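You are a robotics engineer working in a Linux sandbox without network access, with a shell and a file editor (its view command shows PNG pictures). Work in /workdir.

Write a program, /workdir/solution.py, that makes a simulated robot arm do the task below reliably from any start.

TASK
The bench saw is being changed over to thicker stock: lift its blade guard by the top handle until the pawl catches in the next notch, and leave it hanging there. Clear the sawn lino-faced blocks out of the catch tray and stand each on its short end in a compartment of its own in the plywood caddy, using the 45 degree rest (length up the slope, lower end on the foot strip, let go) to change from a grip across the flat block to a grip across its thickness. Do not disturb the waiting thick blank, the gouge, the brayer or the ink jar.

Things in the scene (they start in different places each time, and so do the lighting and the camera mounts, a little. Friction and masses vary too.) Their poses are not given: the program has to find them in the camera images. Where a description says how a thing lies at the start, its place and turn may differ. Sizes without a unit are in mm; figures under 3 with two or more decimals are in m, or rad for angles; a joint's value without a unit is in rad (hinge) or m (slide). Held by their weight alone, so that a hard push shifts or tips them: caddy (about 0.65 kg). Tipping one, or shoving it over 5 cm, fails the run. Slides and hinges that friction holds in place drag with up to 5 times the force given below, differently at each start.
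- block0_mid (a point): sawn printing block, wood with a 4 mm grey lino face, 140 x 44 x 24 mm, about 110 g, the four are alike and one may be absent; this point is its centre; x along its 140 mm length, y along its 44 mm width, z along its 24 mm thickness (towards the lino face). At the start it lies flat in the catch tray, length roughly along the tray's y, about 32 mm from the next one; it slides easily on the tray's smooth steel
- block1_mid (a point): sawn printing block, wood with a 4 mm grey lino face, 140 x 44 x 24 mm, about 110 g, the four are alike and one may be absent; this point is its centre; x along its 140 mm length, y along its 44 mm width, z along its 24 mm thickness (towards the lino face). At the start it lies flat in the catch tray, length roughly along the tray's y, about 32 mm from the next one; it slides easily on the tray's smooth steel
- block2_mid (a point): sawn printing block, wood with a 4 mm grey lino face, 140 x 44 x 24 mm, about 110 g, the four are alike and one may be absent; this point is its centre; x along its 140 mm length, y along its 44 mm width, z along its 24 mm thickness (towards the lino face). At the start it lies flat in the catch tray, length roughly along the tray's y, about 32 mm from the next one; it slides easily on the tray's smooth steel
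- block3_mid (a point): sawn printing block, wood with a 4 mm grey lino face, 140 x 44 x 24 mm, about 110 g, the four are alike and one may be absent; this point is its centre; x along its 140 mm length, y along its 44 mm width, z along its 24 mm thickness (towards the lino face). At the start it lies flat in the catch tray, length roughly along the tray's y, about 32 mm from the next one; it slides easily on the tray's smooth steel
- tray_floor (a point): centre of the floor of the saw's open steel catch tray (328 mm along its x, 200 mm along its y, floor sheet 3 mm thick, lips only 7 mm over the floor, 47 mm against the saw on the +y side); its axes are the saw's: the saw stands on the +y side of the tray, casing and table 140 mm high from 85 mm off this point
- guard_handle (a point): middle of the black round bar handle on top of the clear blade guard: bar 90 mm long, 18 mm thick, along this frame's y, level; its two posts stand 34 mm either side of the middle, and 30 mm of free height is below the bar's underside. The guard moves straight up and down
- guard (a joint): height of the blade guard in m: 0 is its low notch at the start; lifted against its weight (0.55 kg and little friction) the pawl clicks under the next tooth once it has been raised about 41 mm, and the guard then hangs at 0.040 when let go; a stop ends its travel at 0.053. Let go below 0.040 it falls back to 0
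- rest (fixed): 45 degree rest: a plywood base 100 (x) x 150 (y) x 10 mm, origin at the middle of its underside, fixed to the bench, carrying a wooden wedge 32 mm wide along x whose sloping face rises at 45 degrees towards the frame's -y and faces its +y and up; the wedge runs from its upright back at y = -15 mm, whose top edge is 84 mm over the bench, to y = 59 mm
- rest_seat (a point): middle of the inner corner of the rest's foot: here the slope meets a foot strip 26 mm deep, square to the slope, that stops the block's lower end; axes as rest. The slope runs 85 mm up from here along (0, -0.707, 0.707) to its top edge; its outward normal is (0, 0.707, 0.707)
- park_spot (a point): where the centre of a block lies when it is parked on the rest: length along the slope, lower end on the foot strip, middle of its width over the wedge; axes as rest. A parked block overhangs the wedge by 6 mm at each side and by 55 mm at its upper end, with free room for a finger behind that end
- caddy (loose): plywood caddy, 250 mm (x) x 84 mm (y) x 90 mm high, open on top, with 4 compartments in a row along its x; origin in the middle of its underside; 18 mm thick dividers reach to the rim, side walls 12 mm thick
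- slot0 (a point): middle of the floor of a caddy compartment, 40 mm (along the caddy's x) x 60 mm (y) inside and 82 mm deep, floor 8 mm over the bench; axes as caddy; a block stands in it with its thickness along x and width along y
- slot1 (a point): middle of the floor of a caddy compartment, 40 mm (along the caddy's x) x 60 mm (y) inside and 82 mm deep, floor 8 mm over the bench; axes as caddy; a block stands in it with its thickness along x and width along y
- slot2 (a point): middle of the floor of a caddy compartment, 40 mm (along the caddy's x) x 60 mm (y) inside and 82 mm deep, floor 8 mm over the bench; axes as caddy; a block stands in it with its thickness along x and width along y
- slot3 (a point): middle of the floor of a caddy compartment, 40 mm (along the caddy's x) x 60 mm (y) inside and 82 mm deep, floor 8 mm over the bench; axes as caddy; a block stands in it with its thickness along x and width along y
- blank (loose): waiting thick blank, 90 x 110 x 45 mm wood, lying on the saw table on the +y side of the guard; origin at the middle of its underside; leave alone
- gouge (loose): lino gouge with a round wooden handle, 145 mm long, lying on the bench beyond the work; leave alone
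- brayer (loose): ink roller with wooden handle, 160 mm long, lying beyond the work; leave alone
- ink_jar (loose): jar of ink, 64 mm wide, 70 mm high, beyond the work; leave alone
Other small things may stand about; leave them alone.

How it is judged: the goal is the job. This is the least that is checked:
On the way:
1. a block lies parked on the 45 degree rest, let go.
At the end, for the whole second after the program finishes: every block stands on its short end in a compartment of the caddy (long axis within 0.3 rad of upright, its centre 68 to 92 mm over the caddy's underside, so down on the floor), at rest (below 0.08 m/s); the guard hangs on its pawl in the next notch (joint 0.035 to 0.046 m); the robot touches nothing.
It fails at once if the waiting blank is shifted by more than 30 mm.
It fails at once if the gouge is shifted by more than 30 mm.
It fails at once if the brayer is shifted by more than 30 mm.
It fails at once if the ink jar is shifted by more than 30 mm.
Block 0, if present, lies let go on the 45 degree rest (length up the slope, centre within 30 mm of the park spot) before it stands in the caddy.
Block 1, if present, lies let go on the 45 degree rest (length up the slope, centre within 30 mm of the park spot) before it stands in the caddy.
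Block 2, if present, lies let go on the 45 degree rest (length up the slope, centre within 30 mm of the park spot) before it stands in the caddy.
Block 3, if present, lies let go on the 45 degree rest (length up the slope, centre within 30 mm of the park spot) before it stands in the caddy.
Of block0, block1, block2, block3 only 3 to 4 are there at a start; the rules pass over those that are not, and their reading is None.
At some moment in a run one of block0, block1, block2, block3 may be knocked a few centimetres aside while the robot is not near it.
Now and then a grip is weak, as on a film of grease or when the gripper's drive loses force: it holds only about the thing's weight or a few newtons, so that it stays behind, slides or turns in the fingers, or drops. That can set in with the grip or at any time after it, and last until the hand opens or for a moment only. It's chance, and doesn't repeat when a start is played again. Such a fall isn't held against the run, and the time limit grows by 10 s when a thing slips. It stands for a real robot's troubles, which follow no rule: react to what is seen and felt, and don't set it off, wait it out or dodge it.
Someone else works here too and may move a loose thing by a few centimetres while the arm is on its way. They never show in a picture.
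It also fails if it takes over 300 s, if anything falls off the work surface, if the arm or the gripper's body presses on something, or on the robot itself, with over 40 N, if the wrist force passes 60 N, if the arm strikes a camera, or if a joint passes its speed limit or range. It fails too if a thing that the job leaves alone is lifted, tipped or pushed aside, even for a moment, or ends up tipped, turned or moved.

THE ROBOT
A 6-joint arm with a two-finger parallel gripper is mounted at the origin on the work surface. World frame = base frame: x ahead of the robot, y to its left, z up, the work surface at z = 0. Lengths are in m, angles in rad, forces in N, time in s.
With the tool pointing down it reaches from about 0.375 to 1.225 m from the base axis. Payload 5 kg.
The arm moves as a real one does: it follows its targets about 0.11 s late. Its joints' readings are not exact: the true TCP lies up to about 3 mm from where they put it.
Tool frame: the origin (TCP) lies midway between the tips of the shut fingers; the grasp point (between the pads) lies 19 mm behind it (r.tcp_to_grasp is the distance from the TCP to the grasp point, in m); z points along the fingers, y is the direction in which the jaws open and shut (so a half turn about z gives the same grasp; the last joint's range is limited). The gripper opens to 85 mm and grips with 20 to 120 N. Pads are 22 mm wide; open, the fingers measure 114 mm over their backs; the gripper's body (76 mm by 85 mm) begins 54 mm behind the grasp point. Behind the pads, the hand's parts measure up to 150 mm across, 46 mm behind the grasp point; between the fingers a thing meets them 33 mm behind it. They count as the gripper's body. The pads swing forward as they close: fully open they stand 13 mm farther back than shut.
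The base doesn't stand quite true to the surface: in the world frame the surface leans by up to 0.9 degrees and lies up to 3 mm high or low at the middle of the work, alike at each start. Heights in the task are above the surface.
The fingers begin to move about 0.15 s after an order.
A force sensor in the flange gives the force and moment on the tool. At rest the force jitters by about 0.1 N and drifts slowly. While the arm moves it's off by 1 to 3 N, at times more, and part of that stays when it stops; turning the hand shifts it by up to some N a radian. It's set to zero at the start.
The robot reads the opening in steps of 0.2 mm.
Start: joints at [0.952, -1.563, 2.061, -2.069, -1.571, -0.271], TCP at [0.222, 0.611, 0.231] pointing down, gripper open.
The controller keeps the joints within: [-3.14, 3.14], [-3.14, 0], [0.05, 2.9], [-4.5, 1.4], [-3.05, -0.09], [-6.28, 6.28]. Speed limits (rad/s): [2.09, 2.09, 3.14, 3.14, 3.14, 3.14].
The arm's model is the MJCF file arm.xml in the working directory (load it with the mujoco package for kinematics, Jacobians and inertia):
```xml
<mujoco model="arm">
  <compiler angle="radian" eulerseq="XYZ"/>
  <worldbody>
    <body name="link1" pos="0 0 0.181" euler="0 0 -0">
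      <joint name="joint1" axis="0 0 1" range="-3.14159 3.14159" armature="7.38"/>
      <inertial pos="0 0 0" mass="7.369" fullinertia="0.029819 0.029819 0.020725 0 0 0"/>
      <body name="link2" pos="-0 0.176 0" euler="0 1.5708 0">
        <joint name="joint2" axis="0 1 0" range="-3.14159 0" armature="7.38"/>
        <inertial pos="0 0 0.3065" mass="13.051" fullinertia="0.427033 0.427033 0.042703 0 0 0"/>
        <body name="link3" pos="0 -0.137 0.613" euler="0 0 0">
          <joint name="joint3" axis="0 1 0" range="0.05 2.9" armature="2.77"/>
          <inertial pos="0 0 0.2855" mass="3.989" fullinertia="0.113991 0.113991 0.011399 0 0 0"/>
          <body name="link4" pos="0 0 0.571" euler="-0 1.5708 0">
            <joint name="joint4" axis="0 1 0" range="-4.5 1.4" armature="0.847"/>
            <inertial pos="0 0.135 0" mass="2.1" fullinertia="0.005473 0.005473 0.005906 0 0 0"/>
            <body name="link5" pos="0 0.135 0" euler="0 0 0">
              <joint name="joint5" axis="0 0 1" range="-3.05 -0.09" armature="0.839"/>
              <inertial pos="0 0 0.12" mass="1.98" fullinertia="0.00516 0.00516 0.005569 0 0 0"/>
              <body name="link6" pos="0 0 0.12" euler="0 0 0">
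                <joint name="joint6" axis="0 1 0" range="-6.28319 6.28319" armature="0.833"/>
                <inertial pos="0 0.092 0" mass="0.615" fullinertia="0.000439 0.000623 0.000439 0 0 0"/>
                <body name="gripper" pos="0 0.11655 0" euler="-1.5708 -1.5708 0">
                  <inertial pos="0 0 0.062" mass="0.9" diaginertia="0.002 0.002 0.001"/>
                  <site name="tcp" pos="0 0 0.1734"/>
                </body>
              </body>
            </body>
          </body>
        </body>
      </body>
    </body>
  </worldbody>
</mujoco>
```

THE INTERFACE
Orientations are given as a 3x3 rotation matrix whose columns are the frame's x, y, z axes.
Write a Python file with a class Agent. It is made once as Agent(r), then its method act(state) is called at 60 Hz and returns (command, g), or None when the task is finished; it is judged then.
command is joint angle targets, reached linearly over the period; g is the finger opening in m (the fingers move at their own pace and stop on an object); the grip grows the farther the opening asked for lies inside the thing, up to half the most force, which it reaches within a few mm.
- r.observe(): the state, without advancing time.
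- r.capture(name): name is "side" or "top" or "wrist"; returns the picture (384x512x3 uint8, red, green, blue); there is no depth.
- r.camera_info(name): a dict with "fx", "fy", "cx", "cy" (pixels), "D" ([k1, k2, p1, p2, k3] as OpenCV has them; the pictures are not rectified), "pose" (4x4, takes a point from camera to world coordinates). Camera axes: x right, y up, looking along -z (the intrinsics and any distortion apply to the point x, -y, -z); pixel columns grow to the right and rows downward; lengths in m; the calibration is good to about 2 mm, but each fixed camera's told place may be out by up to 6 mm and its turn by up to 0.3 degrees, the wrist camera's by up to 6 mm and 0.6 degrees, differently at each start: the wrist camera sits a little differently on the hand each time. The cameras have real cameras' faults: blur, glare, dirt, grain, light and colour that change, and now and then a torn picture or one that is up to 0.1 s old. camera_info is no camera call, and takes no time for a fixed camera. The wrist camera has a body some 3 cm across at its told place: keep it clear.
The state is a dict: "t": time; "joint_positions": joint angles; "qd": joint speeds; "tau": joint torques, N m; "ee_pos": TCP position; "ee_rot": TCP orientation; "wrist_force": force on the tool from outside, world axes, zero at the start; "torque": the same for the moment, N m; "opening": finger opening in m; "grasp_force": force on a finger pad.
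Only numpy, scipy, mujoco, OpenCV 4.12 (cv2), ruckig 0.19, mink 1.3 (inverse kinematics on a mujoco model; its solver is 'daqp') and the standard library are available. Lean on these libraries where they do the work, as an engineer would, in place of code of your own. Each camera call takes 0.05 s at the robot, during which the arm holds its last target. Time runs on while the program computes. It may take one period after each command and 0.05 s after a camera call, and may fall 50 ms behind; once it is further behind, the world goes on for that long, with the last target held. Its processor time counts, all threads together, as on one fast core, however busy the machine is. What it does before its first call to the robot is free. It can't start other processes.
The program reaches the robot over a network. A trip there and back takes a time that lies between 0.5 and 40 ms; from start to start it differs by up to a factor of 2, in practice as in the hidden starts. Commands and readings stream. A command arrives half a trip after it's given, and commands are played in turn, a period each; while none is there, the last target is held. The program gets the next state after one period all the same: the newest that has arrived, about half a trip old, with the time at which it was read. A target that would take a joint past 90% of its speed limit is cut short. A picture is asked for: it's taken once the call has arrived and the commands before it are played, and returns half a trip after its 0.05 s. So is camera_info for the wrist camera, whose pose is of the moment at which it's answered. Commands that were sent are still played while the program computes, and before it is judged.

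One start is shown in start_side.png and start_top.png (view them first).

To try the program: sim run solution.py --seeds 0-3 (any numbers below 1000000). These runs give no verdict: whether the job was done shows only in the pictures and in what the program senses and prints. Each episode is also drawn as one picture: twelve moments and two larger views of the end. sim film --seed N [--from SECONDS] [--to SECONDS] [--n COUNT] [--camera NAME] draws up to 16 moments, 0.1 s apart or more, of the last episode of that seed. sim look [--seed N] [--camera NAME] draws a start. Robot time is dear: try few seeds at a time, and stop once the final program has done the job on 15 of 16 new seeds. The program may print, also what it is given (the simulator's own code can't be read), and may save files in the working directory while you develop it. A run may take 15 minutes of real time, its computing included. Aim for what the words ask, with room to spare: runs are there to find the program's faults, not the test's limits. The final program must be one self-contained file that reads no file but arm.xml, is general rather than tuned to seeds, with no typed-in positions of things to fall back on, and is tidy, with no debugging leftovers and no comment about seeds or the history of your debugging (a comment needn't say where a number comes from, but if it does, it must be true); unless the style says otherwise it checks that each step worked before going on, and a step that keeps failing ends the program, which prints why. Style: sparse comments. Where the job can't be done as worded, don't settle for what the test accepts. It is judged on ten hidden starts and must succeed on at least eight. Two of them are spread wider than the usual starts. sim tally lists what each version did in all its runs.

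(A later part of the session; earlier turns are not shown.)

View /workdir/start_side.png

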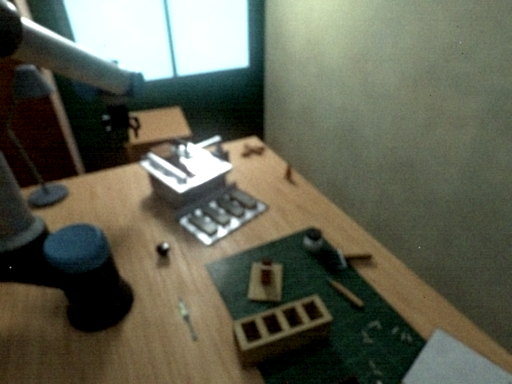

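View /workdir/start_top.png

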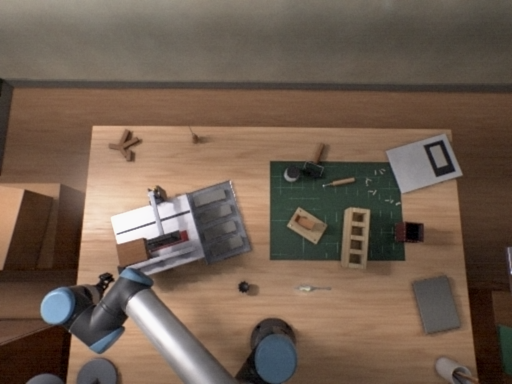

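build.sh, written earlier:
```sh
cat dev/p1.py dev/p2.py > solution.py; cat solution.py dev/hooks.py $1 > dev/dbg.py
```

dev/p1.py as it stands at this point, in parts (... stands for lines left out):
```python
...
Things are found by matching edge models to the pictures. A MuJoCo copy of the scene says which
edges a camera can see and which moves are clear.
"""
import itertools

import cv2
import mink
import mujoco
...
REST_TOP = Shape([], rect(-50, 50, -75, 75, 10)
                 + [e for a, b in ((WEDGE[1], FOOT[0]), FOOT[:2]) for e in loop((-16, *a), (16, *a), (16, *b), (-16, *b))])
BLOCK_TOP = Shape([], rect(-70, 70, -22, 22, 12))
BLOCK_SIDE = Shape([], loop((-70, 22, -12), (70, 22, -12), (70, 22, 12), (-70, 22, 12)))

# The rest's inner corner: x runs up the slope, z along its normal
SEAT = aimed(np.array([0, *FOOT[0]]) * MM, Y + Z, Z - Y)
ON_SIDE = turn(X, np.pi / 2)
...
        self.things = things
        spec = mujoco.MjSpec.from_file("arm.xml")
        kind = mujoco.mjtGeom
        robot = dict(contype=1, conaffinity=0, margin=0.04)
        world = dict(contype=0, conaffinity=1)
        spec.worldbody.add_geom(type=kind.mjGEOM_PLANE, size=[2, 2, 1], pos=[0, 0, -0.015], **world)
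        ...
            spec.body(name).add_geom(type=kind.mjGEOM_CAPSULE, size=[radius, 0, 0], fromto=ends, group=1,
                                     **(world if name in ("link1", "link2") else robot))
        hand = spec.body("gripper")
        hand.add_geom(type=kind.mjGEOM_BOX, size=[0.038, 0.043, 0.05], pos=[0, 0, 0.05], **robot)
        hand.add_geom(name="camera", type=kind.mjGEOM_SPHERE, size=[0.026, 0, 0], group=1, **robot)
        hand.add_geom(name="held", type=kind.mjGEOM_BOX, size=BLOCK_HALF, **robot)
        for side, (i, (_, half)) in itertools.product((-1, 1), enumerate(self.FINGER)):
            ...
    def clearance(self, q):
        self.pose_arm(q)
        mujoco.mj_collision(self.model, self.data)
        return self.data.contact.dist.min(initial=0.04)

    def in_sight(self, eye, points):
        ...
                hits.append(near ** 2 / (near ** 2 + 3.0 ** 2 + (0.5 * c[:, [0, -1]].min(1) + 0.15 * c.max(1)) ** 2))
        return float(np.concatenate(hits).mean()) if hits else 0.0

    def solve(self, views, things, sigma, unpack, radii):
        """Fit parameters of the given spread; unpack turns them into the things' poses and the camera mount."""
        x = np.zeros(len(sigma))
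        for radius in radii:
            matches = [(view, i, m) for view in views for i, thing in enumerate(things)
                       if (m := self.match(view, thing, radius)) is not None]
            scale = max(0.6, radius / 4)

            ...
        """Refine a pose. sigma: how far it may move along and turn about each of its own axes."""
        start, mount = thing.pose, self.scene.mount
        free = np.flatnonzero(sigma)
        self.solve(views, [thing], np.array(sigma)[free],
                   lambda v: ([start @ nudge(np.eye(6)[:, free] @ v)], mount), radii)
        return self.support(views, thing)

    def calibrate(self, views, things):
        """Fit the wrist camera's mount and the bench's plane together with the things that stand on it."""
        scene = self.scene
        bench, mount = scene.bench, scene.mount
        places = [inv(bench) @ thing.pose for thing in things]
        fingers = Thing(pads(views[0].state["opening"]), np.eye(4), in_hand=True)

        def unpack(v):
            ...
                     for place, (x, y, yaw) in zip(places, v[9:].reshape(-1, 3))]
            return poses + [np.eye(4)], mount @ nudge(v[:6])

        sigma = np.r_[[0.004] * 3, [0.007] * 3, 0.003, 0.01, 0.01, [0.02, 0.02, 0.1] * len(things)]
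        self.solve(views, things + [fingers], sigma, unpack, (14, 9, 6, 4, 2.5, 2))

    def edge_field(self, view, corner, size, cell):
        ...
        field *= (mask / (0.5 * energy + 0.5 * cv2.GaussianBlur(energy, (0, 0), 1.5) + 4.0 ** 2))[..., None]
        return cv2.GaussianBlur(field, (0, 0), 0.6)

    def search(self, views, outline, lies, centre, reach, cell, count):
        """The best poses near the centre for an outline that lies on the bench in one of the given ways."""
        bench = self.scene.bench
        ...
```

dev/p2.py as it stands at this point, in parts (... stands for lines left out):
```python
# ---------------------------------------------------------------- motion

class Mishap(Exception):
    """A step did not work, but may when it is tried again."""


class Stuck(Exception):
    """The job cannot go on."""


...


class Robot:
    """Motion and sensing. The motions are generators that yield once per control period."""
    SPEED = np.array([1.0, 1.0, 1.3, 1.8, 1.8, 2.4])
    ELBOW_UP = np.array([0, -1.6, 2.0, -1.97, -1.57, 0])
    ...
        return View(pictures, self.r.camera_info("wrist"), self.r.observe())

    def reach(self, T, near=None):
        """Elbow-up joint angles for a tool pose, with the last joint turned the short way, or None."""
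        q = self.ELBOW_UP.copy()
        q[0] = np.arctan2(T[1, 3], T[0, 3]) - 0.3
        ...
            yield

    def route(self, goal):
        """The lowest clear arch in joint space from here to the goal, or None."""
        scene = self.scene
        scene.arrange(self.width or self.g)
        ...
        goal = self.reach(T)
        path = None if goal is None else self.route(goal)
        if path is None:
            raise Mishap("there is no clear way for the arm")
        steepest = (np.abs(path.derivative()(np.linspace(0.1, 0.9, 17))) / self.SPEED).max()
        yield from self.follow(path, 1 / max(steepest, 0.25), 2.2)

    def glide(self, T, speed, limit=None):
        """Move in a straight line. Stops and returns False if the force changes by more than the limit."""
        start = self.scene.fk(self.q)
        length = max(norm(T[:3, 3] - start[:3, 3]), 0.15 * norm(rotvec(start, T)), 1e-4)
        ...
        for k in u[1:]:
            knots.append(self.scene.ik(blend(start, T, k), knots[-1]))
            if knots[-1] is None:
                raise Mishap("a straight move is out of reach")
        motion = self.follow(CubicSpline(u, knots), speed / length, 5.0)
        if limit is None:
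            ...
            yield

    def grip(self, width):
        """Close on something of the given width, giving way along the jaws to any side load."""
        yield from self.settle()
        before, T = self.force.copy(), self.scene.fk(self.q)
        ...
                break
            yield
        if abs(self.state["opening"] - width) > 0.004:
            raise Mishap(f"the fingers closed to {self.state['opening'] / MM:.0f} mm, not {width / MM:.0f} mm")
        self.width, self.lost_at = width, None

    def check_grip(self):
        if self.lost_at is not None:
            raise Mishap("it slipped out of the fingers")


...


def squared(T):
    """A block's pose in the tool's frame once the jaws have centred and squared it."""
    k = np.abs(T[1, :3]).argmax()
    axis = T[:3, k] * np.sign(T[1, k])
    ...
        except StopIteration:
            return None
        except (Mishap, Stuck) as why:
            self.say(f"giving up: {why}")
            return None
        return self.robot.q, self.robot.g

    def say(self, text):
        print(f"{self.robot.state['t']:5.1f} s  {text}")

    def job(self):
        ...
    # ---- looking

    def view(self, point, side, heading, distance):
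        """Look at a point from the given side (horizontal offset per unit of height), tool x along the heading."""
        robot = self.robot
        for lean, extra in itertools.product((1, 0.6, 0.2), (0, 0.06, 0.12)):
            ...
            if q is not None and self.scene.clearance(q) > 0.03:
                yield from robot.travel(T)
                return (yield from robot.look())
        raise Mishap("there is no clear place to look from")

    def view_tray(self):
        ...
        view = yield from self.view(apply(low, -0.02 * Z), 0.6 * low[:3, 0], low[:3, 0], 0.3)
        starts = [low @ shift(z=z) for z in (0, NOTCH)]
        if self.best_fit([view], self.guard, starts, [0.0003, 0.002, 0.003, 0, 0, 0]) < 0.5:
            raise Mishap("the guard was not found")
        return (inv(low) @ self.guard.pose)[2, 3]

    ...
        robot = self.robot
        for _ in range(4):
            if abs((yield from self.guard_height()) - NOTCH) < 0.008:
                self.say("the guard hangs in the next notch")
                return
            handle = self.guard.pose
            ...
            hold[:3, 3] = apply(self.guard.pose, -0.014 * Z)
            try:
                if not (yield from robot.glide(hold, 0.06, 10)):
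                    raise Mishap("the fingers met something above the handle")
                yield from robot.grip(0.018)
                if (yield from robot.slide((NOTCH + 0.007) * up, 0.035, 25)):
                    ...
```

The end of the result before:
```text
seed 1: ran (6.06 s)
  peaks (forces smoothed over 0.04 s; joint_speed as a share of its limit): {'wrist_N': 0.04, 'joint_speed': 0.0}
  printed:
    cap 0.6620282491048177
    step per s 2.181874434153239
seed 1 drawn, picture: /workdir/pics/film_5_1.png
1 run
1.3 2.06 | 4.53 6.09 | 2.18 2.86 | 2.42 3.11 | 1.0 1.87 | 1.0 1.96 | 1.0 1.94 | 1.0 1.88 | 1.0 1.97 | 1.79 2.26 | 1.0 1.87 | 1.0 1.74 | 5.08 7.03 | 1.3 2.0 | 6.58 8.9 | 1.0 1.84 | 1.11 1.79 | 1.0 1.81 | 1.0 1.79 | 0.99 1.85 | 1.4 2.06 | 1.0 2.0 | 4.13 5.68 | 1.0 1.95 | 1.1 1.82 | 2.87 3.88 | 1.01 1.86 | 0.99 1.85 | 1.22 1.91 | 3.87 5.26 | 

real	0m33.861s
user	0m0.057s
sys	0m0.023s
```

```bash
cd /workdir; python3 - <<'E'
s=open('dev/p1.py').read()
def rep(a,b):
    global s
    assert a in s,a
    s=s.replace(a,b)
rep('''        hand.add_geom(type=kind.mjGEOM_BOX, size=[0.038, 0.043, 0.05], pos=[0, 0, 0.05], **robot)
''','''        hand.add_geom(type=kind.mjGEOM_BOX, size=[0.038, 0.043, 0.05], pos=[0, 0, 0.05], group=1, **robot)
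        hand.add_geom(type=kind.mjGEOM_BOX, size=[0.02, 0.043, 0.05], pos=[0, 0, 0.045], **robot)
''')
rep('margin=0.04','margin=0.05');rep('initial=0.04','initial=0.05')
rep('''BLOCK_SIDE = Shape([], loop((-70, 22, -12), (70, 22, -12), (70, 22, 12), (-70, 22, 12)))
''','''BLOCK_SIDE = Shape([], loop((-70, 22, -12), (70, 22, -12), (70, 22, 12), (-70, 22, 12)))
BLOCK_END = Shape([], loop((70, -22, -12), (70, 22, -12), (70, 22, 12), (70, -22, 12)), 5)
''')
a=s.index('    def search(')
s=s[:a]+'''    def search(self, views, patterns, centre, reach, cell, count):
        """The best poses near the centre for each pattern: an outline and the ways it may lie on the bench."""
        bench = self.scene.bench
        half = int(max(norm(outline.points, axis=1).max() for outline, _ in patterns) / cell) + 2
        steps = (np.array(reach) / cell).astype(int) * np.ones(2, int)
        origin = bench @ shift(*(apply(inv(bench), centre)[:2] - steps * cell))
        size = tuple(int(n) for n in 2 * (steps + half) + 1)
        cols, rows = 2 * steps + 1

        @functools.cache
        def field(z):
            corner = origin @ shift(-half * cell, -half * cell, z * cell)
            return sum(self.edge_field(view, corner, size, cell) for view in views)

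        def score(outline, lie):
            cells = np.rint(apply(lie, outline.points) / cell).astype(int) + (half, half, 0)
            along = outline.along @ lie[:3, :3].T
            angles = (2 * np.arctan2(along[:, 1], along[:, 0]) % (2 * np.pi)).round(2)
            out = 0
            for angle in np.unique(angles):
                total = np.zeros((rows, cols, 2), np.float32)
                for u, v, z in cells[angles == angle].tolist():
                    total += field(z)[v:v + rows, u:u + cols]
                out = out + cv2.transform(total, np.array([[np.cos(angle), np.sin(angle)]]))
            return out

        found = []
        for outline, lies in patterns:
            scores = np.array([score(outline, lie) for lie in lies])
            best = scores.max(0)
            for _ in range(count):
                u, v = cv2.minMaxLoc(best)[3]
                found.append(origin @ shift(u * cell, v * cell) @ lies[scores[:, v, u].argmax()])
                cv2.circle(best, (u, v), int(0.015 / cell), -1.0, -1)
        return found
'''
rep('import itertools\n','import functools\nimport itertools\n')
open('dev/p1.py','w').write(s)
E
cat > dev/p2.py <<'E'


# ---------------------------------------------------------------- motion

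class Mishap(Exception):
    """A step did not work, but may when it is tried again."""


class Stuck(Exception):
    """The job cannot go on."""


class Robot:
    """Motion and sensing. The motions are generators that yield once per control period."""
    JOINT_SPEED = np.array([1.0, 1.0, 1.3, 1.8, 1.8, 2.4])
    ELBOW_UP = np.array([0, -1.6, 2.0, -1.97, -1.57, 0])

    def __init__(self, r, scene):
        self.r, self.scene = r, scene
        self.state = r.observe()
        self.q, self.g = np.array(self.state["joint_positions"]), OPEN
        self.force = np.zeros(3)
        self.width = None
        self.lost_at = None
        scene.mount = inv(self.tool) @ np.array(r.camera_info("wrist")["pose"]) @ View.FLIP

    @property
    def tool(self):
        return frame(self.state["ee_pos"], self.state["ee_rot"])

    @property
    def target(self):
        return self.scene.fk(self.q)

    def update(self, state):
        self.state = state
        self.force += 0.7 * (state["wrist_force"] - self.force)
        if self.width and self.lost_at is None and state["opening"] < self.width - 0.005:
            self.lost_at = self.tool

    def wait(self, seconds):
        for _ in range(round(seconds / DT)):
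            yield

    def settle(self):
        for _ in range(60):
            if np.abs(self.state["joint_positions"] - self.q).max() < 4e-4:
                break
            yield
        yield from self.wait(0.05)

    def look(self):
        yield from self.settle()
        pictures = [self.r.capture("wrist") for _ in range(3)]
        return View(pictures, self.r.camera_info("wrist"), self.r.observe())

    def reach(self, T):
        """Elbow-up joint angles for a tool pose, with the last joint turned the short way, or None."""
        q = self.ELBOW_UP.copy()
        q[0] = np.arctan2(T[1, 3], T[0, 3]) - 0.3
        q[5] = (q[0] - np.arctan2(T[1, 0], T[0, 0]) + np.pi) % (2 * np.pi) - np.pi
        q = self.scene.ik(T, q)
        if q is not None:
            q[5] = min((a for a in q[5] + 2 * np.pi * np.arange(-1, 2) if abs(a) < 5.2),
                       key=lambda a: abs(a - self.q[5]))
        return q

    def clearance(self, poses, opening, without=()):
        """The least clearance over some tool poses; negative if one is out of reach."""
        self.scene.arrange(opening, without)
        return min(-1.0 if q is None else self.scene.clearance(q) for q in map(self.reach, poses))

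    def follow(self, path, rate, ramp):
        """Run along path(0..1) at no more than the given rate, which is reached in about ramp seconds."""
        limits = InputParameter(1)
        limits.target_position, limits.max_velocity = [1.0], [rate]
        limits.max_acceleration, limits.max_jerk = [rate / ramp], [4 * rate / ramp ** 2]
        profile = Trajectory(1)
        Ruckig(1).calculate(limits, profile)
        for t in np.arange(DT, profile.duration + DT, DT):
            self.q = path(profile.at_time(min(t, profile.duration))[0][0])
            yield

    def route(self, goal):
        """The lowest clear arch in joint space from here to the goal, or None."""
        scene = self.scene
        scene.arrange(self.width or max(self.g, self.state["opening"]))
        ends = np.array([self.q, goal])
        tools = [scene.fk(q) for q in ends]
        u = np.linspace(0, 1, 41)
        first, last = (0.7 * scene.clearance(q) - 0.001 for q in ends)
        wanted = np.minimum(0.03, np.minimum(first + 0.1 * u, last + 0.1 * (1 - u)))
        for rise in (None, 0.02, 0.06, 0.11, 0.17, 0.25, 0.35):
            knots = ends
            if rise:
                top = max(T[2, 3] for T in tools) + rise
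                raised = [scene.ik(shift(z=top - T[2, 3]) @ T, q) for T, q in zip(tools, ends)]
                if any(q is None for q in raised):
                    continue
                knots = np.array([ends[0], *raised, ends[1]])
            path = BPoly(knots[:, None], [0, 1])
            if all(scene.clearance(q) >= gap for q, gap in zip(path(u)[1:-1], wanted[1:-1])):
                return path
        return None

    def travel(self, T):
        goal = self.reach(T)
        path = None if goal is None else self.route(goal)
        if path is None:
            raise Mishap("there is no clear way for the arm")
        steepest = (np.abs(path.derivative()(np.linspace(0.1, 0.9, 17))) / self.JOINT_SPEED).max()
        yield from self.follow(path, (0.7 if self.width else 1) / max(steepest, 0.25), 0.45)

    def glide(self, T, speed, limit=None):
        """Move in a straight line. Stops and returns False if the force changes by more than the limit."""
        start = self.target
        length = max(norm(T[:3, 3] - start[:3, 3]), 0.15 * norm(rotvec(start, T)), 1e-4)
        u = np.linspace(0, 1, 2 + int(length / 0.02))
        knots = [self.q]
        for k in u[1:]:
            knots.append(self.scene.ik(blend(start, T, k), knots[-1]))
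            if knots[-1] is None:
                raise Mishap("a straight move is out of reach")
        motion = self.follow(CubicSpline(u, knots), speed / length, 0.2)
        if limit is None:
            yield from motion
            return True
        yield from self.settle()
        unloaded = self.force.copy()
        for _ in itertools.chain(motion, self.settle()):
            if norm(self.force - unloaded) > limit:
                back = (start[:3, 3] - T[:3, 3]) / length * 0.1 * speed
                here, there = self.q, self.scene.ik(shift(*back) @ self.tool, self.q)
                for self.q in np.linspace(here, there, 3)[1:]:
                    yield
                yield from self.settle()
                return False
            yield
        return True

    def slide(self, offset, speed, limit=None):
        return (yield from self.glide(shift(*offset) @ self.target, speed, limit))

    def drag(self, offset, press=8.0):
        """Bear down on what is under the finger tips and draw it along."""
        unloaded, T = self.force.copy(), self.target
        left = steps = int(norm(offset) / 0.02 / DT)
        for _ in range(steps + 180):
            load = (self.force - unloaded)[2]
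            T = shift(z=(load - press) * 2e-4 * DT) @ T
            if load > press / 2:
                T, left = shift(*(offset / steps)) @ T, left - 1
            if not left or norm(self.force - unloaded) > 3 * press:
                break
            self.q = self.scene.ik(T, self.q)
            yield

    def set_opening(self, opening):
        self.width, self.g = None, opening
        for _ in range(60):
            if abs(self.state["opening"] - opening) < 0.002:
                break
            yield

    def grip(self, width):
        """Close on something of the given width, giving way along the jaws to any side load."""
        unloaded, T = self.force.copy(), self.target
        shut, firm = width - 0.012, 0
        for _ in range(150):
            self.g = max(shut, self.g - 0.035 * DT)
            load = (self.force - unloaded) @ T[:3, 1]
            T = T @ shift(y=np.clip(load - np.clip(load, -2, 2), -30, 30) * 2e-4 * DT)
            self.q = self.scene.ik(T, self.q)
            firm += self.g == shut
            if firm > 15 and abs(load) < 6:
                break
            yield
        if abs(self.state["opening"] - width) > 0.005:
            raise Mishap(f"the fingers closed to {self.state['opening'] / MM:.0f} mm, not {width / MM:.0f} mm")
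        if self.state["grasp_force"] < 15:
            raise Mishap("the grip is weak")
        self.width, self.lost_at = self.state["opening"], None

    def check_grip(self):
        if self.lost_at is not None:
            raise Mishap("it slipped out of the fingers")


# ---------------------------------------------------------------- grips and lies of a block

class Block(Thing):
    def __init__(self):
        super().__init__(BLOCK)
        self.slot = None


class Grip(NamedTuple):
    cost: float
    tool: np.ndarray    # in the block's frame
    width: float
    opening: float
    seat: np.ndarray    # where the rest's inner corner will be, in the block's frame


def turns(count, span=2 * np.pi, about=0.0):
    return [turn(Z, about + span * (k / count - 0.5)) for k in range(count)]


def upper_end(B):
    """The turn that makes a block's x point to its higher end."""
    return turn(Z, np.pi * (B[2, 0] < 0))


def end_holds():
    """Tool poses, in the block's frame, that take its +x end across the thickness."""
    return [aimed((BLOCK_HALF[0] - 0.034, 0, 0), -X, s * Y) for s in (1, -1)]


def grips(B, uphill):
    """The ways to take a block at pose B that let it be laid on the rest, cheapest first."""
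    on_side = abs(B[2, 1]) > abs(B[2, 2])
    up = ON_SIDE if on_side else np.eye(4)
    up = up @ turn(X, np.pi * ((B @ up)[2, 2] < 0))
    length, across, height = BLOCK_HALF[[0, 2, 1]] if on_side else BLOCK_HALF
    out = []
    for flip, camera, pitch, along, lift, room in itertools.product(
            (0, np.pi), (1, -1), (0.35, 0.1, 0.6), (0, 0.02, -0.02, 0.04), (0, 0.005),
            ((8, 8), (4, 4), (2.5, 8), (8, 2.5))):
        E = up @ turn(Z, flip)
        depth = min(2 * height - 0.0045 - 0.011 * np.sin(pitch), 0.028) - lift
        tips = shift(along - 0.009 * np.sin(pitch), (room[0] - room[1]) / 2 * MM, height - depth)
        tool = E @ tips @ turn(Y, pitch) @ aimed((0, 0, tip_z(2 * across)), -Z, camera * X)
        cost = (((B @ E)[:3, 0] @ uphill < 0) + (camera < 0) + 2 * abs(pitch - 0.35) + 40 * abs(along) + 150 * lift
                + (16 - sum(room)) / 10 + 6 * max(0, (B @ tool)[2, 2] + 0.8))
        out.append(Grip(cost, tool, 2 * across, 2 * across + sum(room) * MM, E @ shift(-length, 0, -height)))
    if abs(B[2, 0]) > 0.5:
        E = upper_end(B)
        for hold, roll in itertools.product(end_holds(), (0, np.pi)):
            out.append(Grip(0.0, E @ hold, 0.024, 0.044, E @ turn(X, roll) @ shift(-length, 0, -BLOCK_HALF[2])))
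    return sorted(out, key=lambda grip: grip.cost)


def squared(T):
    """A block's pose in the tool's frame once the jaws have centred and squared it."""
    k = np.abs(T[1, :3]).argmax()
    axis = T[:3, k] * np.sign(T[1, k])
    return frame(T[:3, 3] * (1, 0, 1), Rotation.align_vectors(Y, axis)[0].as_matrix() @ T[:3, :3])


def fallen_patterns():
    """How a dropped block may lie: level on the bench, a block or the caddy; leaning; or on end."""
    patterns = [(BLOCK_END, [T @ shift(z=0.07) @ UPRIGHT for T in turns(18, np.pi)])]
    for outline, roll, height in ((BLOCK_TOP, np.eye(4), 0.012), (BLOCK_SIDE, ON_SIDE, 0.022)):
        for floors in ((0.001,), (0.027, 0.09)):
            patterns.append((outline, [T @ shift(z=z + height) @ roll for T in turns(45, np.pi) for z in floors]))
        for pitches in ((0.1, 0.22, 0.38), (0.55, 0.75, 0.95, 1.15)):
            patterns.append((outline, [T @ shift(z=0.07 * np.sin(p) + height * np.cos(p)) @ turn(Y, -p) @ roll
                                       for T in turns(60) for p in pitches]))
    return patterns


def overlap(A, B):
    """Whether two block poses claim the same space."""
    core = np.array(list(itertools.product(np.linspace(-0.06, 0.06, 7), (-0.015, 0, 0.015), (-0.006, 0.006))))
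    return np.all(np.abs(apply(inv(A) @ B, core)) < BLOCK_HALF, axis=1).any()


# ---------------------------------------------------------------- the job

class Agent:
    ON_BENCH = (0.02, 0.02, 0.001, 0, 0, 0.1)
    FLAT = (0.005, 0.005, 0.0005, 0.005, 0.005, 0.05)
    FREE = (0.005, 0.005, 0.005, 0.15, 0.08, 0.05)
    SEEN = 0.55
    FEEL = 0.03

    def __init__(self, r):
        self.saw, self.guard, self.rest, self.caddy = Thing(SAW), Thing(GUARD), Thing(REST), Thing(CADDY)
        self.blocks = [Block() for _ in SLOT_X]
        self.scene = Scene([self.saw, self.guard, self.rest, self.caddy] + self.blocks)
        self.vision = Vision(self.scene)
        self.fallen = fallen_patterns()
        self.expected = 3
        self.taken_at = None
        self.robot = Robot(r, self.scene)
        self.steps = self.job()

    def act(self, state):
        self.robot.update(state)
        try:
            next(self.steps)
        except StopIteration:
            return None
        except (Mishap, Stuck) as why:
            self.say(f"giving up: {why}")
            return None
        return self.robot.q, self.robot.g

    def say(self, text):
        print(f"{self.robot.state['t']:5.1f} s  {text}")

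    def job(self):
        yield from self.retry(self.survey, 2)
        yield from self.retry(self.raise_guard, 5)
        while (block := (yield from self.next_block())) is not None:
            yield from self.move(block)
        self.say(f"done: {len(self.stored)} blocks stand in the caddy")

    def retry(self, step, tries):
        for left in reversed(range(tries)):
            try:
                return (yield from step())
            except Mishap as why:
                if not left:
                    raise
                self.say(f"trying again: {why}")

    def move(self, block):
        for _ in range(6):
            try:
                if not self.is_parked(block):
                    seat = yield from self.pick(block)
                    yield from self.retry(lambda: self.park(block, seat), 1)
                yield from self.regrip(block)
                yield from self.store(block)
            except Mishap as why:
                self.say(f"recovering: {why}")
                yield from self.recover(block)
            if block.slot is not None:
                self.say(f"a block stands in compartment {block.slot}")
                return
        raise Stuck("a block could not be brought to the caddy")

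    @property
    def stored(self):
        return [block for block in self.blocks if block.slot is not None]

    @property
    def seat(self):
        return self.rest.pose @ SEAT

    def in_slot(self, slot):
        return self.caddy.pose @ shift(SLOT_X[slot] * MM, 0, 0.078) @ UPRIGHT

    def is_parked(self, block):
        T = inv(self.seat) @ block.pose
        return norm(T[:3, 3] - (0.07, 0, 0.016)) < 0.016 and abs(T[0, 0]) > 0.97

    def slot_of(self, block):
        for slot in range(len(SLOT_X)):
            T = inv(self.in_slot(slot)) @ block.pose
            if abs(T[0, 0]) > 0.95 and abs(T[0, 3]) < 0.009 and norm(T[1:3, 3]) < 0.016:
                return slot
        return None

    # ---- looking

    def view(self, point, side, heading, distance):
        """Look at a point from the given side (horizontal offset per unit of height), tool x along the heading."""
        robot = self.robot
        outward = np.r_[point[:2], 0] / norm(point[:2])
        for out, lean, extra in itertools.product((0, 0.3, 0.6, -0.3), (1, 0.5), (0, 0.07)):
            line = Z + lean * side + out * outward
            eye = point + (distance + extra) * line / norm(line)
            T = aimed(eye, -line, np.cross(heading, line)) @ turn(X, -0.1) @ inv(self.scene.mount)
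            if robot.clearance([T], robot.g) > 0.04:
                yield from robot.travel(T)
                return (yield from robot.look())
        raise Mishap("there is no clear place to look from")

    def best_fit(self, views, thing, starts, sigma, radii=(5, 3, 2)):
        results = []
        for thing.pose in starts:
            results.append((self.vision.fit(views, thing, sigma, radii), thing.pose))
        support, thing.pose = max(results, key=lambda result: result[0])
        return support

    def relocate(self, views, thing, outline, reach, span, sigma=ON_BENCH):
        """Find a thing again near where it was, lying as it did."""
        place = inv(self.scene.bench) @ thing.pose
        lies = [T @ shift(-place[0, 3], -place[1, 3]) @ place for T in turns(2 * round(span / 0.08), span)]
        starts = self.vision.search(views, [(outline, lies)], thing.pose[:3, 3], reach, 0.003, 2)
        return self.best_fit(views, thing, [thing.pose] + starts, sigma)

    def relocate_caddy(self, views):
        before = self.caddy.pose
        support = self.relocate(views, self.caddy, CADDY_TOP, 0.07, 0.7)
        self.say(f"#caddy {support:.2f} {(inv(before) @ self.caddy.pose)[:3, 3]} {rotvec(before, self.caddy.pose)}")
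        if support < self.SEEN:
            self.caddy.pose = before
        for block in self.stored:
            block.pose = self.caddy.pose @ inv(before) @ block.pose
        return support >= self.SEEN

    def survey(self):
        """Place the saw, caddy and rest with the top camera, then measure them and the wrist camera from close by."""
        robot, vision = self.robot, self.vision
        top = View([robot.r.capture("top") for _ in range(3)], robot.r.camera_info("top"))
        placed = []
        for thing, outline, lies in ((self.saw, SAW, turns(100)), (self.caddy, CADDY_TOP, turns(36, np.pi)),
                                     (self.rest, REST_TOP, turns(48))):
            starts = vision.search([top], [(outline, lies)], (0.6, 0, 0), (0.32, 0.62), 0.005, 40)
            thing.pose = next(T for T in starts if all(norm(p - T[:3, 3]) > 0.11 for p in placed))
            placed.append(thing.pose[:3, 3])
        self.guard.pose = self.saw.pose @ HANDLE
        saw, rest, caddy = self.saw.pose, self.rest.pose, self.caddy.pose

        yield from robot.slide(max(0.01, 0.38 - robot.tool[2, 3]) * Z, 0.4)
        caddy_views, rest_views, saw_views = [], [], []
        for views, point, side, heading, distance in (
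                (caddy_views, apply(caddy, 0.09 * Z), 0.1 * X, X, 0.38),
                (caddy_views, apply(caddy, 0.09 * Z), -0.3 * Y, -Y, 0.42),
                (rest_views, apply(rest, 0.03 * Z), -0.45 * rest[:3, 1], -rest[:3, 1], 0.33),
                (rest_views, apply(rest, 0.03 * Z), 0.6 * rest[:3, 0], rest[:3, 0], 0.33),
                (rest_views, apply(rest, 0.03 * Z), 0.3 * rest[:3, 1], rest[:3, 1], 0.33),
                (saw_views, apply(saw, 0.05 * Y), -0.2 * saw[:3, 1], saw[:3, 0], 0.5),
                (saw_views, apply(saw, (0, 0.2, 0.14)), 0.1 * saw[:3, 0], saw[:3, 0], 0.42)):
            views.append((yield from self.view(point, side, heading, distance)))
        self.relocate(caddy_views, self.caddy, CADDY_TOP, 0.08, 0.6)
        self.relocate(saw_views, self.saw, SAW, 0.03, 0.16)
        start, = vision.search(rest_views, [(REST_TOP, turns(72))], rest[:3, 3], 0.03, 0.003, 1)
        self.best_fit(rest_views, self.rest, [start, start @ turn(Z, np.pi)], self.ON_BENCH, (8, 5, 3, 2))
        seen = {self.saw: saw_views, self.rest: rest_views, self.caddy: caddy_views}
        m0 = self.scene.mount
        vision.calibrate(seen)
        self.guard.pose = self.saw.pose @ HANDLE
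        self.say(f"#calib {(inv(m0) @ self.scene.mount)[:3, 3]} {rotvec(m0, self.scene.mount)} {[round(vision.support(v, t), 2) for t, v in seen.items()]}")
        if min(vision.support(views, thing) for thing, views in seen.items()) < self.SEEN:
            raise Mishap("the saw, rest and caddy were not all found")

    def next_block(self):
        """Look into the tray and choose a block; None when all are in the caddy."""
        saw = self.saw.pose
        views = []
        for s in (-1, 1):
            views.append((yield from self.view(saw[:3, 3], 0.3 * s * saw[:3, 0] - 0.4 * saw[:3, 1], -saw[:3, 1], 0.4)))
        loose = self.read_tray(views)
        self.expected = max(self.expected, len(loose) + len(self.stored))
        if len(loose) + len(self.stored) < self.expected:
            block = next(block for block in self.blocks if block.pose is None)
            yield from self.hunt(block, saw[:3, 3])
            return block
        return max(loose, key=lambda block: self.plan(block, 2.0)[0], default=None)

    def read_tray(self, views):
        """Place the blocks that lie flat in the tray and return them."""
        spare = [block for block in self.blocks if block.slot is None]
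        if not spare:
            return []
        for block in spare:
            block.pose = None
        lies = [T @ shift(z=0.015) for T in turns(60, np.pi)]
        starts = self.vision.search(views, [(BLOCK_TOP, lies)], self.saw.pose[:3, 3], 0.17, 0.002, 16)
        starts = [T for T in starts if np.all(np.abs((inv(self.saw.pose) @ T)[:2, 3]) < (0.15, 0.08))]
        results = [(self.best_fit(views, spare[0], [T], self.FLAT, (3, 2)), spare[0].pose) for T in starts]
        found = []
        for support, T in sorted(results, key=lambda result: -result[0]):
            if not any(overlap(T, other) for other in found):
                self.say(f"#cand {support:.2f} {(inv(self.saw.pose) @ T)[:3, 3]} {rotvec(self.saw.pose, T)}")
                if support > self.SEEN:
                    found.append(T)
        for block, T in zip(spare, found + [None] * len(spare)):
            block.pose = T
        return spare[:len(found)]

    def hunt(self, block, near):
        """Search around a point for a block that has gone astray."""
        others = [other.pose for other in self.blocks if other is not block and other.pose is not None]
        for offset in (0 * X, -0.2 * Y, 0.2 * Y, 0.18 * X, -0.15 * X):
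            block.pose = None
            centre = np.r_[(near + offset)[:2], 0.03]
            heading = -Y if self.robot.tool[1, 0] < 0 else Y
            views = []
            for side in (0.35 * X + 0.2 * heading, -0.25 * X + 0.2 * heading, -0.25 * heading):
                views.append((yield from self.view(centre, side, heading, 0.46)))
            if norm(centre[:2] - self.caddy.pose[:2, 3]) < 0.2:
                self.relocate_caddy(views)
                others = [other.pose for other in self.blocks if other.pose is not None]
            if self.spot(views, block, centre, others):
                block.slot = self.slot_of(block)
                return
        block.pose = None
        raise Stuck("a block went astray and was not found")

    def spot(self, views, block, centre, others):
        starts = self.vision.search(views, self.fallen, centre, 0.16, 0.004, 3)
        starts += [self.seat @ shift(0.07, 0, 0.012), self.seat @ shift(0.07, 0, 0.022) @ ON_SIDE]
        starts += [self.in_slot(slot) for slot in range(len(SLOT_X))]
        starts = [T for T in starts if norm(T[:2, 3] - centre[:2]) < 0.23 and not any(overlap(T, B) for B in others)]
        results = [(self.best_fit(views, block, [T], self.FREE, (5, 3)), block.pose) for T in starts]
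        results.sort(key=lambda result: -result[0])
        self.say("#spot " + " ".join(f"{s:.2f} {T[:3, 3]} {T[2, :3].round(2)}" for s, T in results[:4]))
        support = self.best_fit(views, block, [T for _, T in results[:3]], self.FREE, (4, 3, 2))
        self.say(f"#spot {support:.2f} {block.pose[:3, 3]} {block.pose[2, :3]}")
        return support > self.SEEN

    def check_in_hand(self, view, block):
        """Measure how far the block has slid or turned between the pads."""
        self.robot.check_grip()
        held = block.pose
        jaw = np.eye(3)[np.abs(held[1, :3]).argmax()]
        sigma = np.r_[0.003 * (1 - jaw), 0.04 * jaw]
        support, fitted = self.vision.fit([view], block, sigma, (8, 5, 3)), block.pose
        pads = shift(z=-0.012)
        starts = [shift(z=z) @ pads @ turn(Y, a) @ inv(pads) @ held for z in (0, 0.007, 0.014) for a in (-0.3, -0.12, 0, 0.12, 0.3)]
        other = self.best_fit([view], block, starts[:2] + starts[3:], sigma, (12, 6, 3))
        if other < support + 0.08:
            block.pose = fitted
        self.say(f"#in hand {support:.2f} {other:.2f} {(inv(held) @ block.pose)[:3, 3]} {rotvec(held, block.pose)}")

    # ---- the guard

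    def guard_is_up(self):
        low = self.saw.pose @ HANDLE
        view = yield from self.view(apply(low, -0.02 * Z), 0.6 * low[:3, 0], low[:3, 0], 0.3)
        support = self.best_fit([view], self.guard, [low, low @ shift(z=NOTCH)], (0.0003, 0.002, 0.003, 0, 0, 0))
        self.say(f"#guard {support:.2f} {(inv(low) @ self.guard.pose)[:3, 3]}")
        if support < self.SEEN:
            raise Mishap("the guard was not found")
        return (inv(low) @ self.guard.pose)[2, 3] > 0.75 * NOTCH

    def raise_guard(self):
        robot = self.robot
        if not (yield from self.guard_is_up()):
            up = self.guard.pose[:3, 2]
            hold = aimed(-0.014 * Z, -Z, -Y)
            robot.g = 0.05
            yield from robot.travel(self.guard.pose @ hold @ shift(z=-0.045))
            self.vision.fit([(yield from robot.look())], self.guard, (0.002, 0.002, 0.0005, 0, 0, 0), (6, 3, 2))
            try:
                if not (yield from robot.glide(self.guard.pose @ hold, self.FEEL, 8)):
                    raise Mishap("the fingers met something above the handle")
                yield from robot.grip(0.018)
                yield from robot.slide((NOTCH + 0.007) * up, self.FEEL, 25)
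                if robot.lost_at is None:
                    yield from robot.slide(-0.005 * up, 0.012, 8)
            except Mishap as why:
                self.say(f"at the guard: {why}")
            yield from robot.set_opening(0.05)
            yield from robot.glide(self.guard.pose @ hold @ shift(z=-0.1), 0.15)
            robot.g = OPEN
            if not (yield from self.guard_is_up()):
                raise Mishap("the guard is not in the next notch")
        self.say("the guard hangs in the next notch")

    # ---- the blocks

    def plan(self, block, budget=np.inf):
        """The best grip among those that cost no more than the budget: (merit, clearance, grip)."""
        robot, best = self.robot, (-np.inf, -1.0, None)
        for grip in grips(block.pose, self.seat[:3, 0]):
            if best[0] > 6 - 0.6 * grip.cost or grip.cost > budget:
                break
            T = block.pose @ grip.tool
            tips = apply(inv(self.scene.bench) @ T, box(-0.011, 0.011, -0.03, 0.03, 0, tip_z(grip.width)))
            gap = robot.clearance([T], grip.opening)
            if tips[:, 2].min() < 0.001 or min(gap / MM, 6) - 0.6 * grip.cost <= best[0]:
                continue
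            gap = min(gap, robot.clearance([T @ shift(z=-z) for z in (0.02, 0.05, 0.1)], grip.opening),
                      robot.clearance([self.seat @ inv(grip.seat) @ grip.tool], grip.opening, [block, self.rest]))
            best = max(best, (min(gap / MM, 6) - 0.6 * grip.cost, gap, grip), key=lambda option: option[0])
        return best

    def make_room(self, block):
        """Draw a hemmed-in block towards the side on which it has more room."""
        robot, B = self.robot, block.pose
        heading = B[:3, 0] * np.sign(B[:3, 0] @ -self.saw.pose[:3, 1])
        top = apply(B, BLOCK.solids[0])[:, 2].max()
        T = aimed(np.r_[B[:2, 3], top + 0.008], -Z, heading)
        block.pose, block.in_hand = inv(T) @ shift(z=0.002) @ B, True
        offsets = [T[:3, :3] @ (x, y, 0) for y in (0.02, -0.02, 0.012, -0.012) for x in (0, 0.012, -0.012)]
        offset = max(offsets, key=lambda v: min(robot.clearance([shift(*v) @ T], 0.0), 0.012) - 0.1 * abs(v @ heading))
        block.pose, block.in_hand = B, False
        robot.g = 0.0
        yield from robot.travel(shift(z=0.04) @ T)
        yield from robot.glide(T, self.FEEL, 8)
        if not (yield from robot.slide(-0.02 * Z, 0.012, 5)):
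            yield from robot.drag(offset)
        yield from robot.slide(0.05 * Z, 0.12)

    def pick(self, block):
        robot = self.robot
        _, gap, grip = self.plan(block)
        self.say(f"#pick gap {gap:.4f} cost {grip.cost if grip else 0:.2f}")
        if gap < 0.0018:
            yield from self.make_room(block)
            raise Mishap("there was no room for the fingers")
        robot.g = OPEN
        yield from robot.travel(block.pose @ grip.tool @ shift(z=-0.1))
        view, before = (yield from robot.look()), block.pose
        if abs(before[2, 2]) > 0.99:
            support = self.relocate([view], block, BLOCK_TOP, 0.04, 0.5, self.FLAT)
        else:
            support = self.vision.fit([view], block, self.FLAT)
        self.say(f"#hover {support:.2f} {(inv(before) @ block.pose)[:3, 3]} {rotvec(before, block.pose)}")
        if support < 0.8 * self.SEEN or norm(block.pose[:3, 3] - before[:3, 3]) > 0.006:
            block.pose = before
            raise Mishap("the block is not where it was")
        T = block.pose @ grip.tool
        robot.g = grip.opening
        yield from robot.glide(T @ shift(z=-0.035), 0.12)
        yield from self.take(block, T, grip.width, 0.05 * Z)
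        return grip.seat

    def take(self, block, T, width, lift):
        robot = self.robot
        if not (yield from robot.glide(T, self.FEEL, 7)):
            raise Mishap("the fingers met something on their way to the block")
        yield from robot.grip(width)
        block.pose, block.in_hand, self.taken_at = squared(inv(T) @ block.pose), True, T
        yield from robot.slide(lift, 0.1)
        robot.check_grip()

    def release(self, block, room):
        """Open the fingers by a little and draw them back."""
        robot = self.robot
        if block.in_hand:
            block.pose, block.in_hand = (robot.tool if robot.lost_at is None else robot.lost_at) @ block.pose, False
        yield from robot.set_opening(min(OPEN, robot.state["opening"] + room))
        yield from robot.glide(robot.target @ shift(z=-0.065), 0.15)
        robot.g = OPEN

    def park(self, block, seat):
        robot = self.robot

        def tool(up, out):
            return self.seat @ shift(up, 0, out) @ inv(seat) @ inv(block.pose)

        yield from robot.travel(tool(0.025, 0.035))
        self.check_in_hand((yield from robot.look()), block)
        if not (yield from robot.glide(tool(0.009, 0.005), self.FEEL, 7)):
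            raise Mishap("the block met something above the rest")
        a = yield from robot.slide(-0.015 * self.seat[:3, 2], 0.012, 5)
        b = yield from robot.slide(-0.025 * self.seat[:3, 0], 0.012, 5)
        self.say(f"#seated {a} {b} {(inv(self.seat) @ robot.tool @ block.pose @ seat)[:3, 3]}")
        robot.check_grip()
        yield from self.release(block, 0.015)
        block.pose = self.seat @ inv(seat)

    def regrip(self, block):
        robot, opening = self.robot, 0.046
        views = [(yield from robot.look())]
        B = block.pose = block.pose @ upper_end(block.pose)

        def merit(hold):
            gap = robot.clearance([B @ hold, B @ hold @ shift(z=-0.07)], opening, [block, self.rest])
            return gap if gap < 0 else min(gap, 0.03) + 0.01 * (B @ hold)[2, 0] - 0.001 * abs(robot.reach(B @ hold)[5] - robot.q[5])

        hold = max(end_holds(), key=merit)
        self.say(f"#regrip merit {merit(hold):.3f}")
        robot.g = opening
        yield from robot.travel(B @ hold @ shift(z=-0.065))
        views.append((yield from robot.look()))
        support = self.vision.fit(views, block, (0.003, 0.003, 0.002, 0.02, 0.02, 0.04), (8, 5, 3, 2))
        self.say(f"#parked {support:.2f} {(inv(B) @ block.pose)[:3, 3]} {rotvec(B, block.pose)}")
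        if support < self.SEEN or not self.is_parked(block):
            raise Mishap("the block is not parked on the rest")
        normal = self.seat[:3, 2]
        T = shift(*(0.001 * normal)) @ block.pose @ hold
        yield from robot.glide(T @ shift(z=-0.045), 0.1)
        yield from self.take(block, T, 0.024, 0.03 * Z + 0.02 * normal)

    def store(self, block):
        robot = self.robot
        free = set(range(len(SLOT_X))) - {other.slot for other in self.stored}
        slot = max(free, key=lambda k: norm((self.in_slot(k) - self.rest.pose)[:2, 3]))

        def tool(spin, up):
            return self.in_slot(slot) @ shift(up) @ turn(X, spin) @ inv(block.pose)

        def turning(spin):
            q = robot.reach(tool(spin, 0.17))
            return np.inf if q is None else abs(q[5] - robot.q[5])

        spin = min((0, np.pi), key=turning)
        for _ in range(3):
            yield from robot.travel(tool(spin, 0.17))
            view = yield from robot.look()
            self.check_in_hand(view, block)
            if not self.relocate_caddy([view]):
                raise Mishap("the caddy was not found")
            yield from robot.glide(tool(spin, 0.165), 0.1)
            if (yield from robot.glide(tool(spin, 0.008), self.FEEL, 7)):
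                yield from robot.glide(tool(spin, -0.008), 0.012, 5)
            robot.check_grip()
            height = (inv(self.in_slot(slot)) @ robot.tool @ block.pose)[0, 3]
            self.say(f"#floor {height:.4f}")
            if height < 0.055:
                break
            self.say("the block met the caddy's rim")
            yield from robot.glide(tool(spin, 0.17), 0.12)
        else:
            raise Mishap("the block does not go into the caddy")
        yield from self.release(block, 0.012)
        block.pose = self.in_slot(slot)
        support = self.vision.fit([(yield from robot.look())], block, (0.002, 0.003, 0.003, 0.03, 0.05, 0.03))
        self.say(f"#stored {support:.2f} {(inv(self.in_slot(slot)) @ block.pose)[:3, 3]}")
        if support < self.SEEN or self.slot_of(block) != slot:
            raise Mishap("the block is not seen to stand in its compartment")
        block.slot = slot

    def recover(self, block):
        """Put back what is still in the hand, let go, and find the block again."""
        robot = self.robot
        if block.in_hand and robot.lost_at is None:
            yield from robot.slide(0.04 * Z, 0.1)
            yield from robot.travel(shift(z=0.07) @ self.taken_at)
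            yield from robot.glide(self.taken_at, self.FEEL, 7)
        yield from self.release(block, 0.012)
        yield from self.hunt(block, block.pose[:3, 3])
E
python3 - <<'E'
s=open('/workdir/dev/p1.py').read()
def rep(a,b):
    global s
    assert a in s,a
    s=s.replace(a,b)
rep('import itertools\n','import itertools\nfrom typing import NamedTuple\n')
rep('''    def solve(self, views, things, sigma, unpack, radii):
        """Fit parameters of the given spread; unpack turns them into the things' poses and the camera mount."""
        x = np.zeros(len(sigma))
        for radius in radii:
            matches = [(view, i, m) for view in views for i, thing in enumerate(things)
''','''    def solve(self, seen, sigma, unpack, radii):
        """Fit parameters of the given spread to things in their views; unpack gives the poses and the mount."""
        things, x = list(seen), np.zeros(len(sigma))
        for radius in radii:
            matches = [(view, i, m) for i, thing in enumerate(things) for view in seen[thing]
''')
rep("self.solve(views, [thing], np","self.solve({thing: views}, np")
rep("def calibrate(self, views, things):","def calibrate(self, seen):")
rep("for thing in things]\n        fingers","for thing in seen]\n        views = sum(seen.values(), [])\n        fingers")
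rep("* len(things)]","* len(seen)]")
rep("self.solve(views, things + [fingers], sigma","self.solve({**seen, fingers: views}, sigma")
open('/workdir/dev/p1.py','w').write(s)
E
sh dev/build.sh; time sim run dev/dbg.py --seeds 1-4
```

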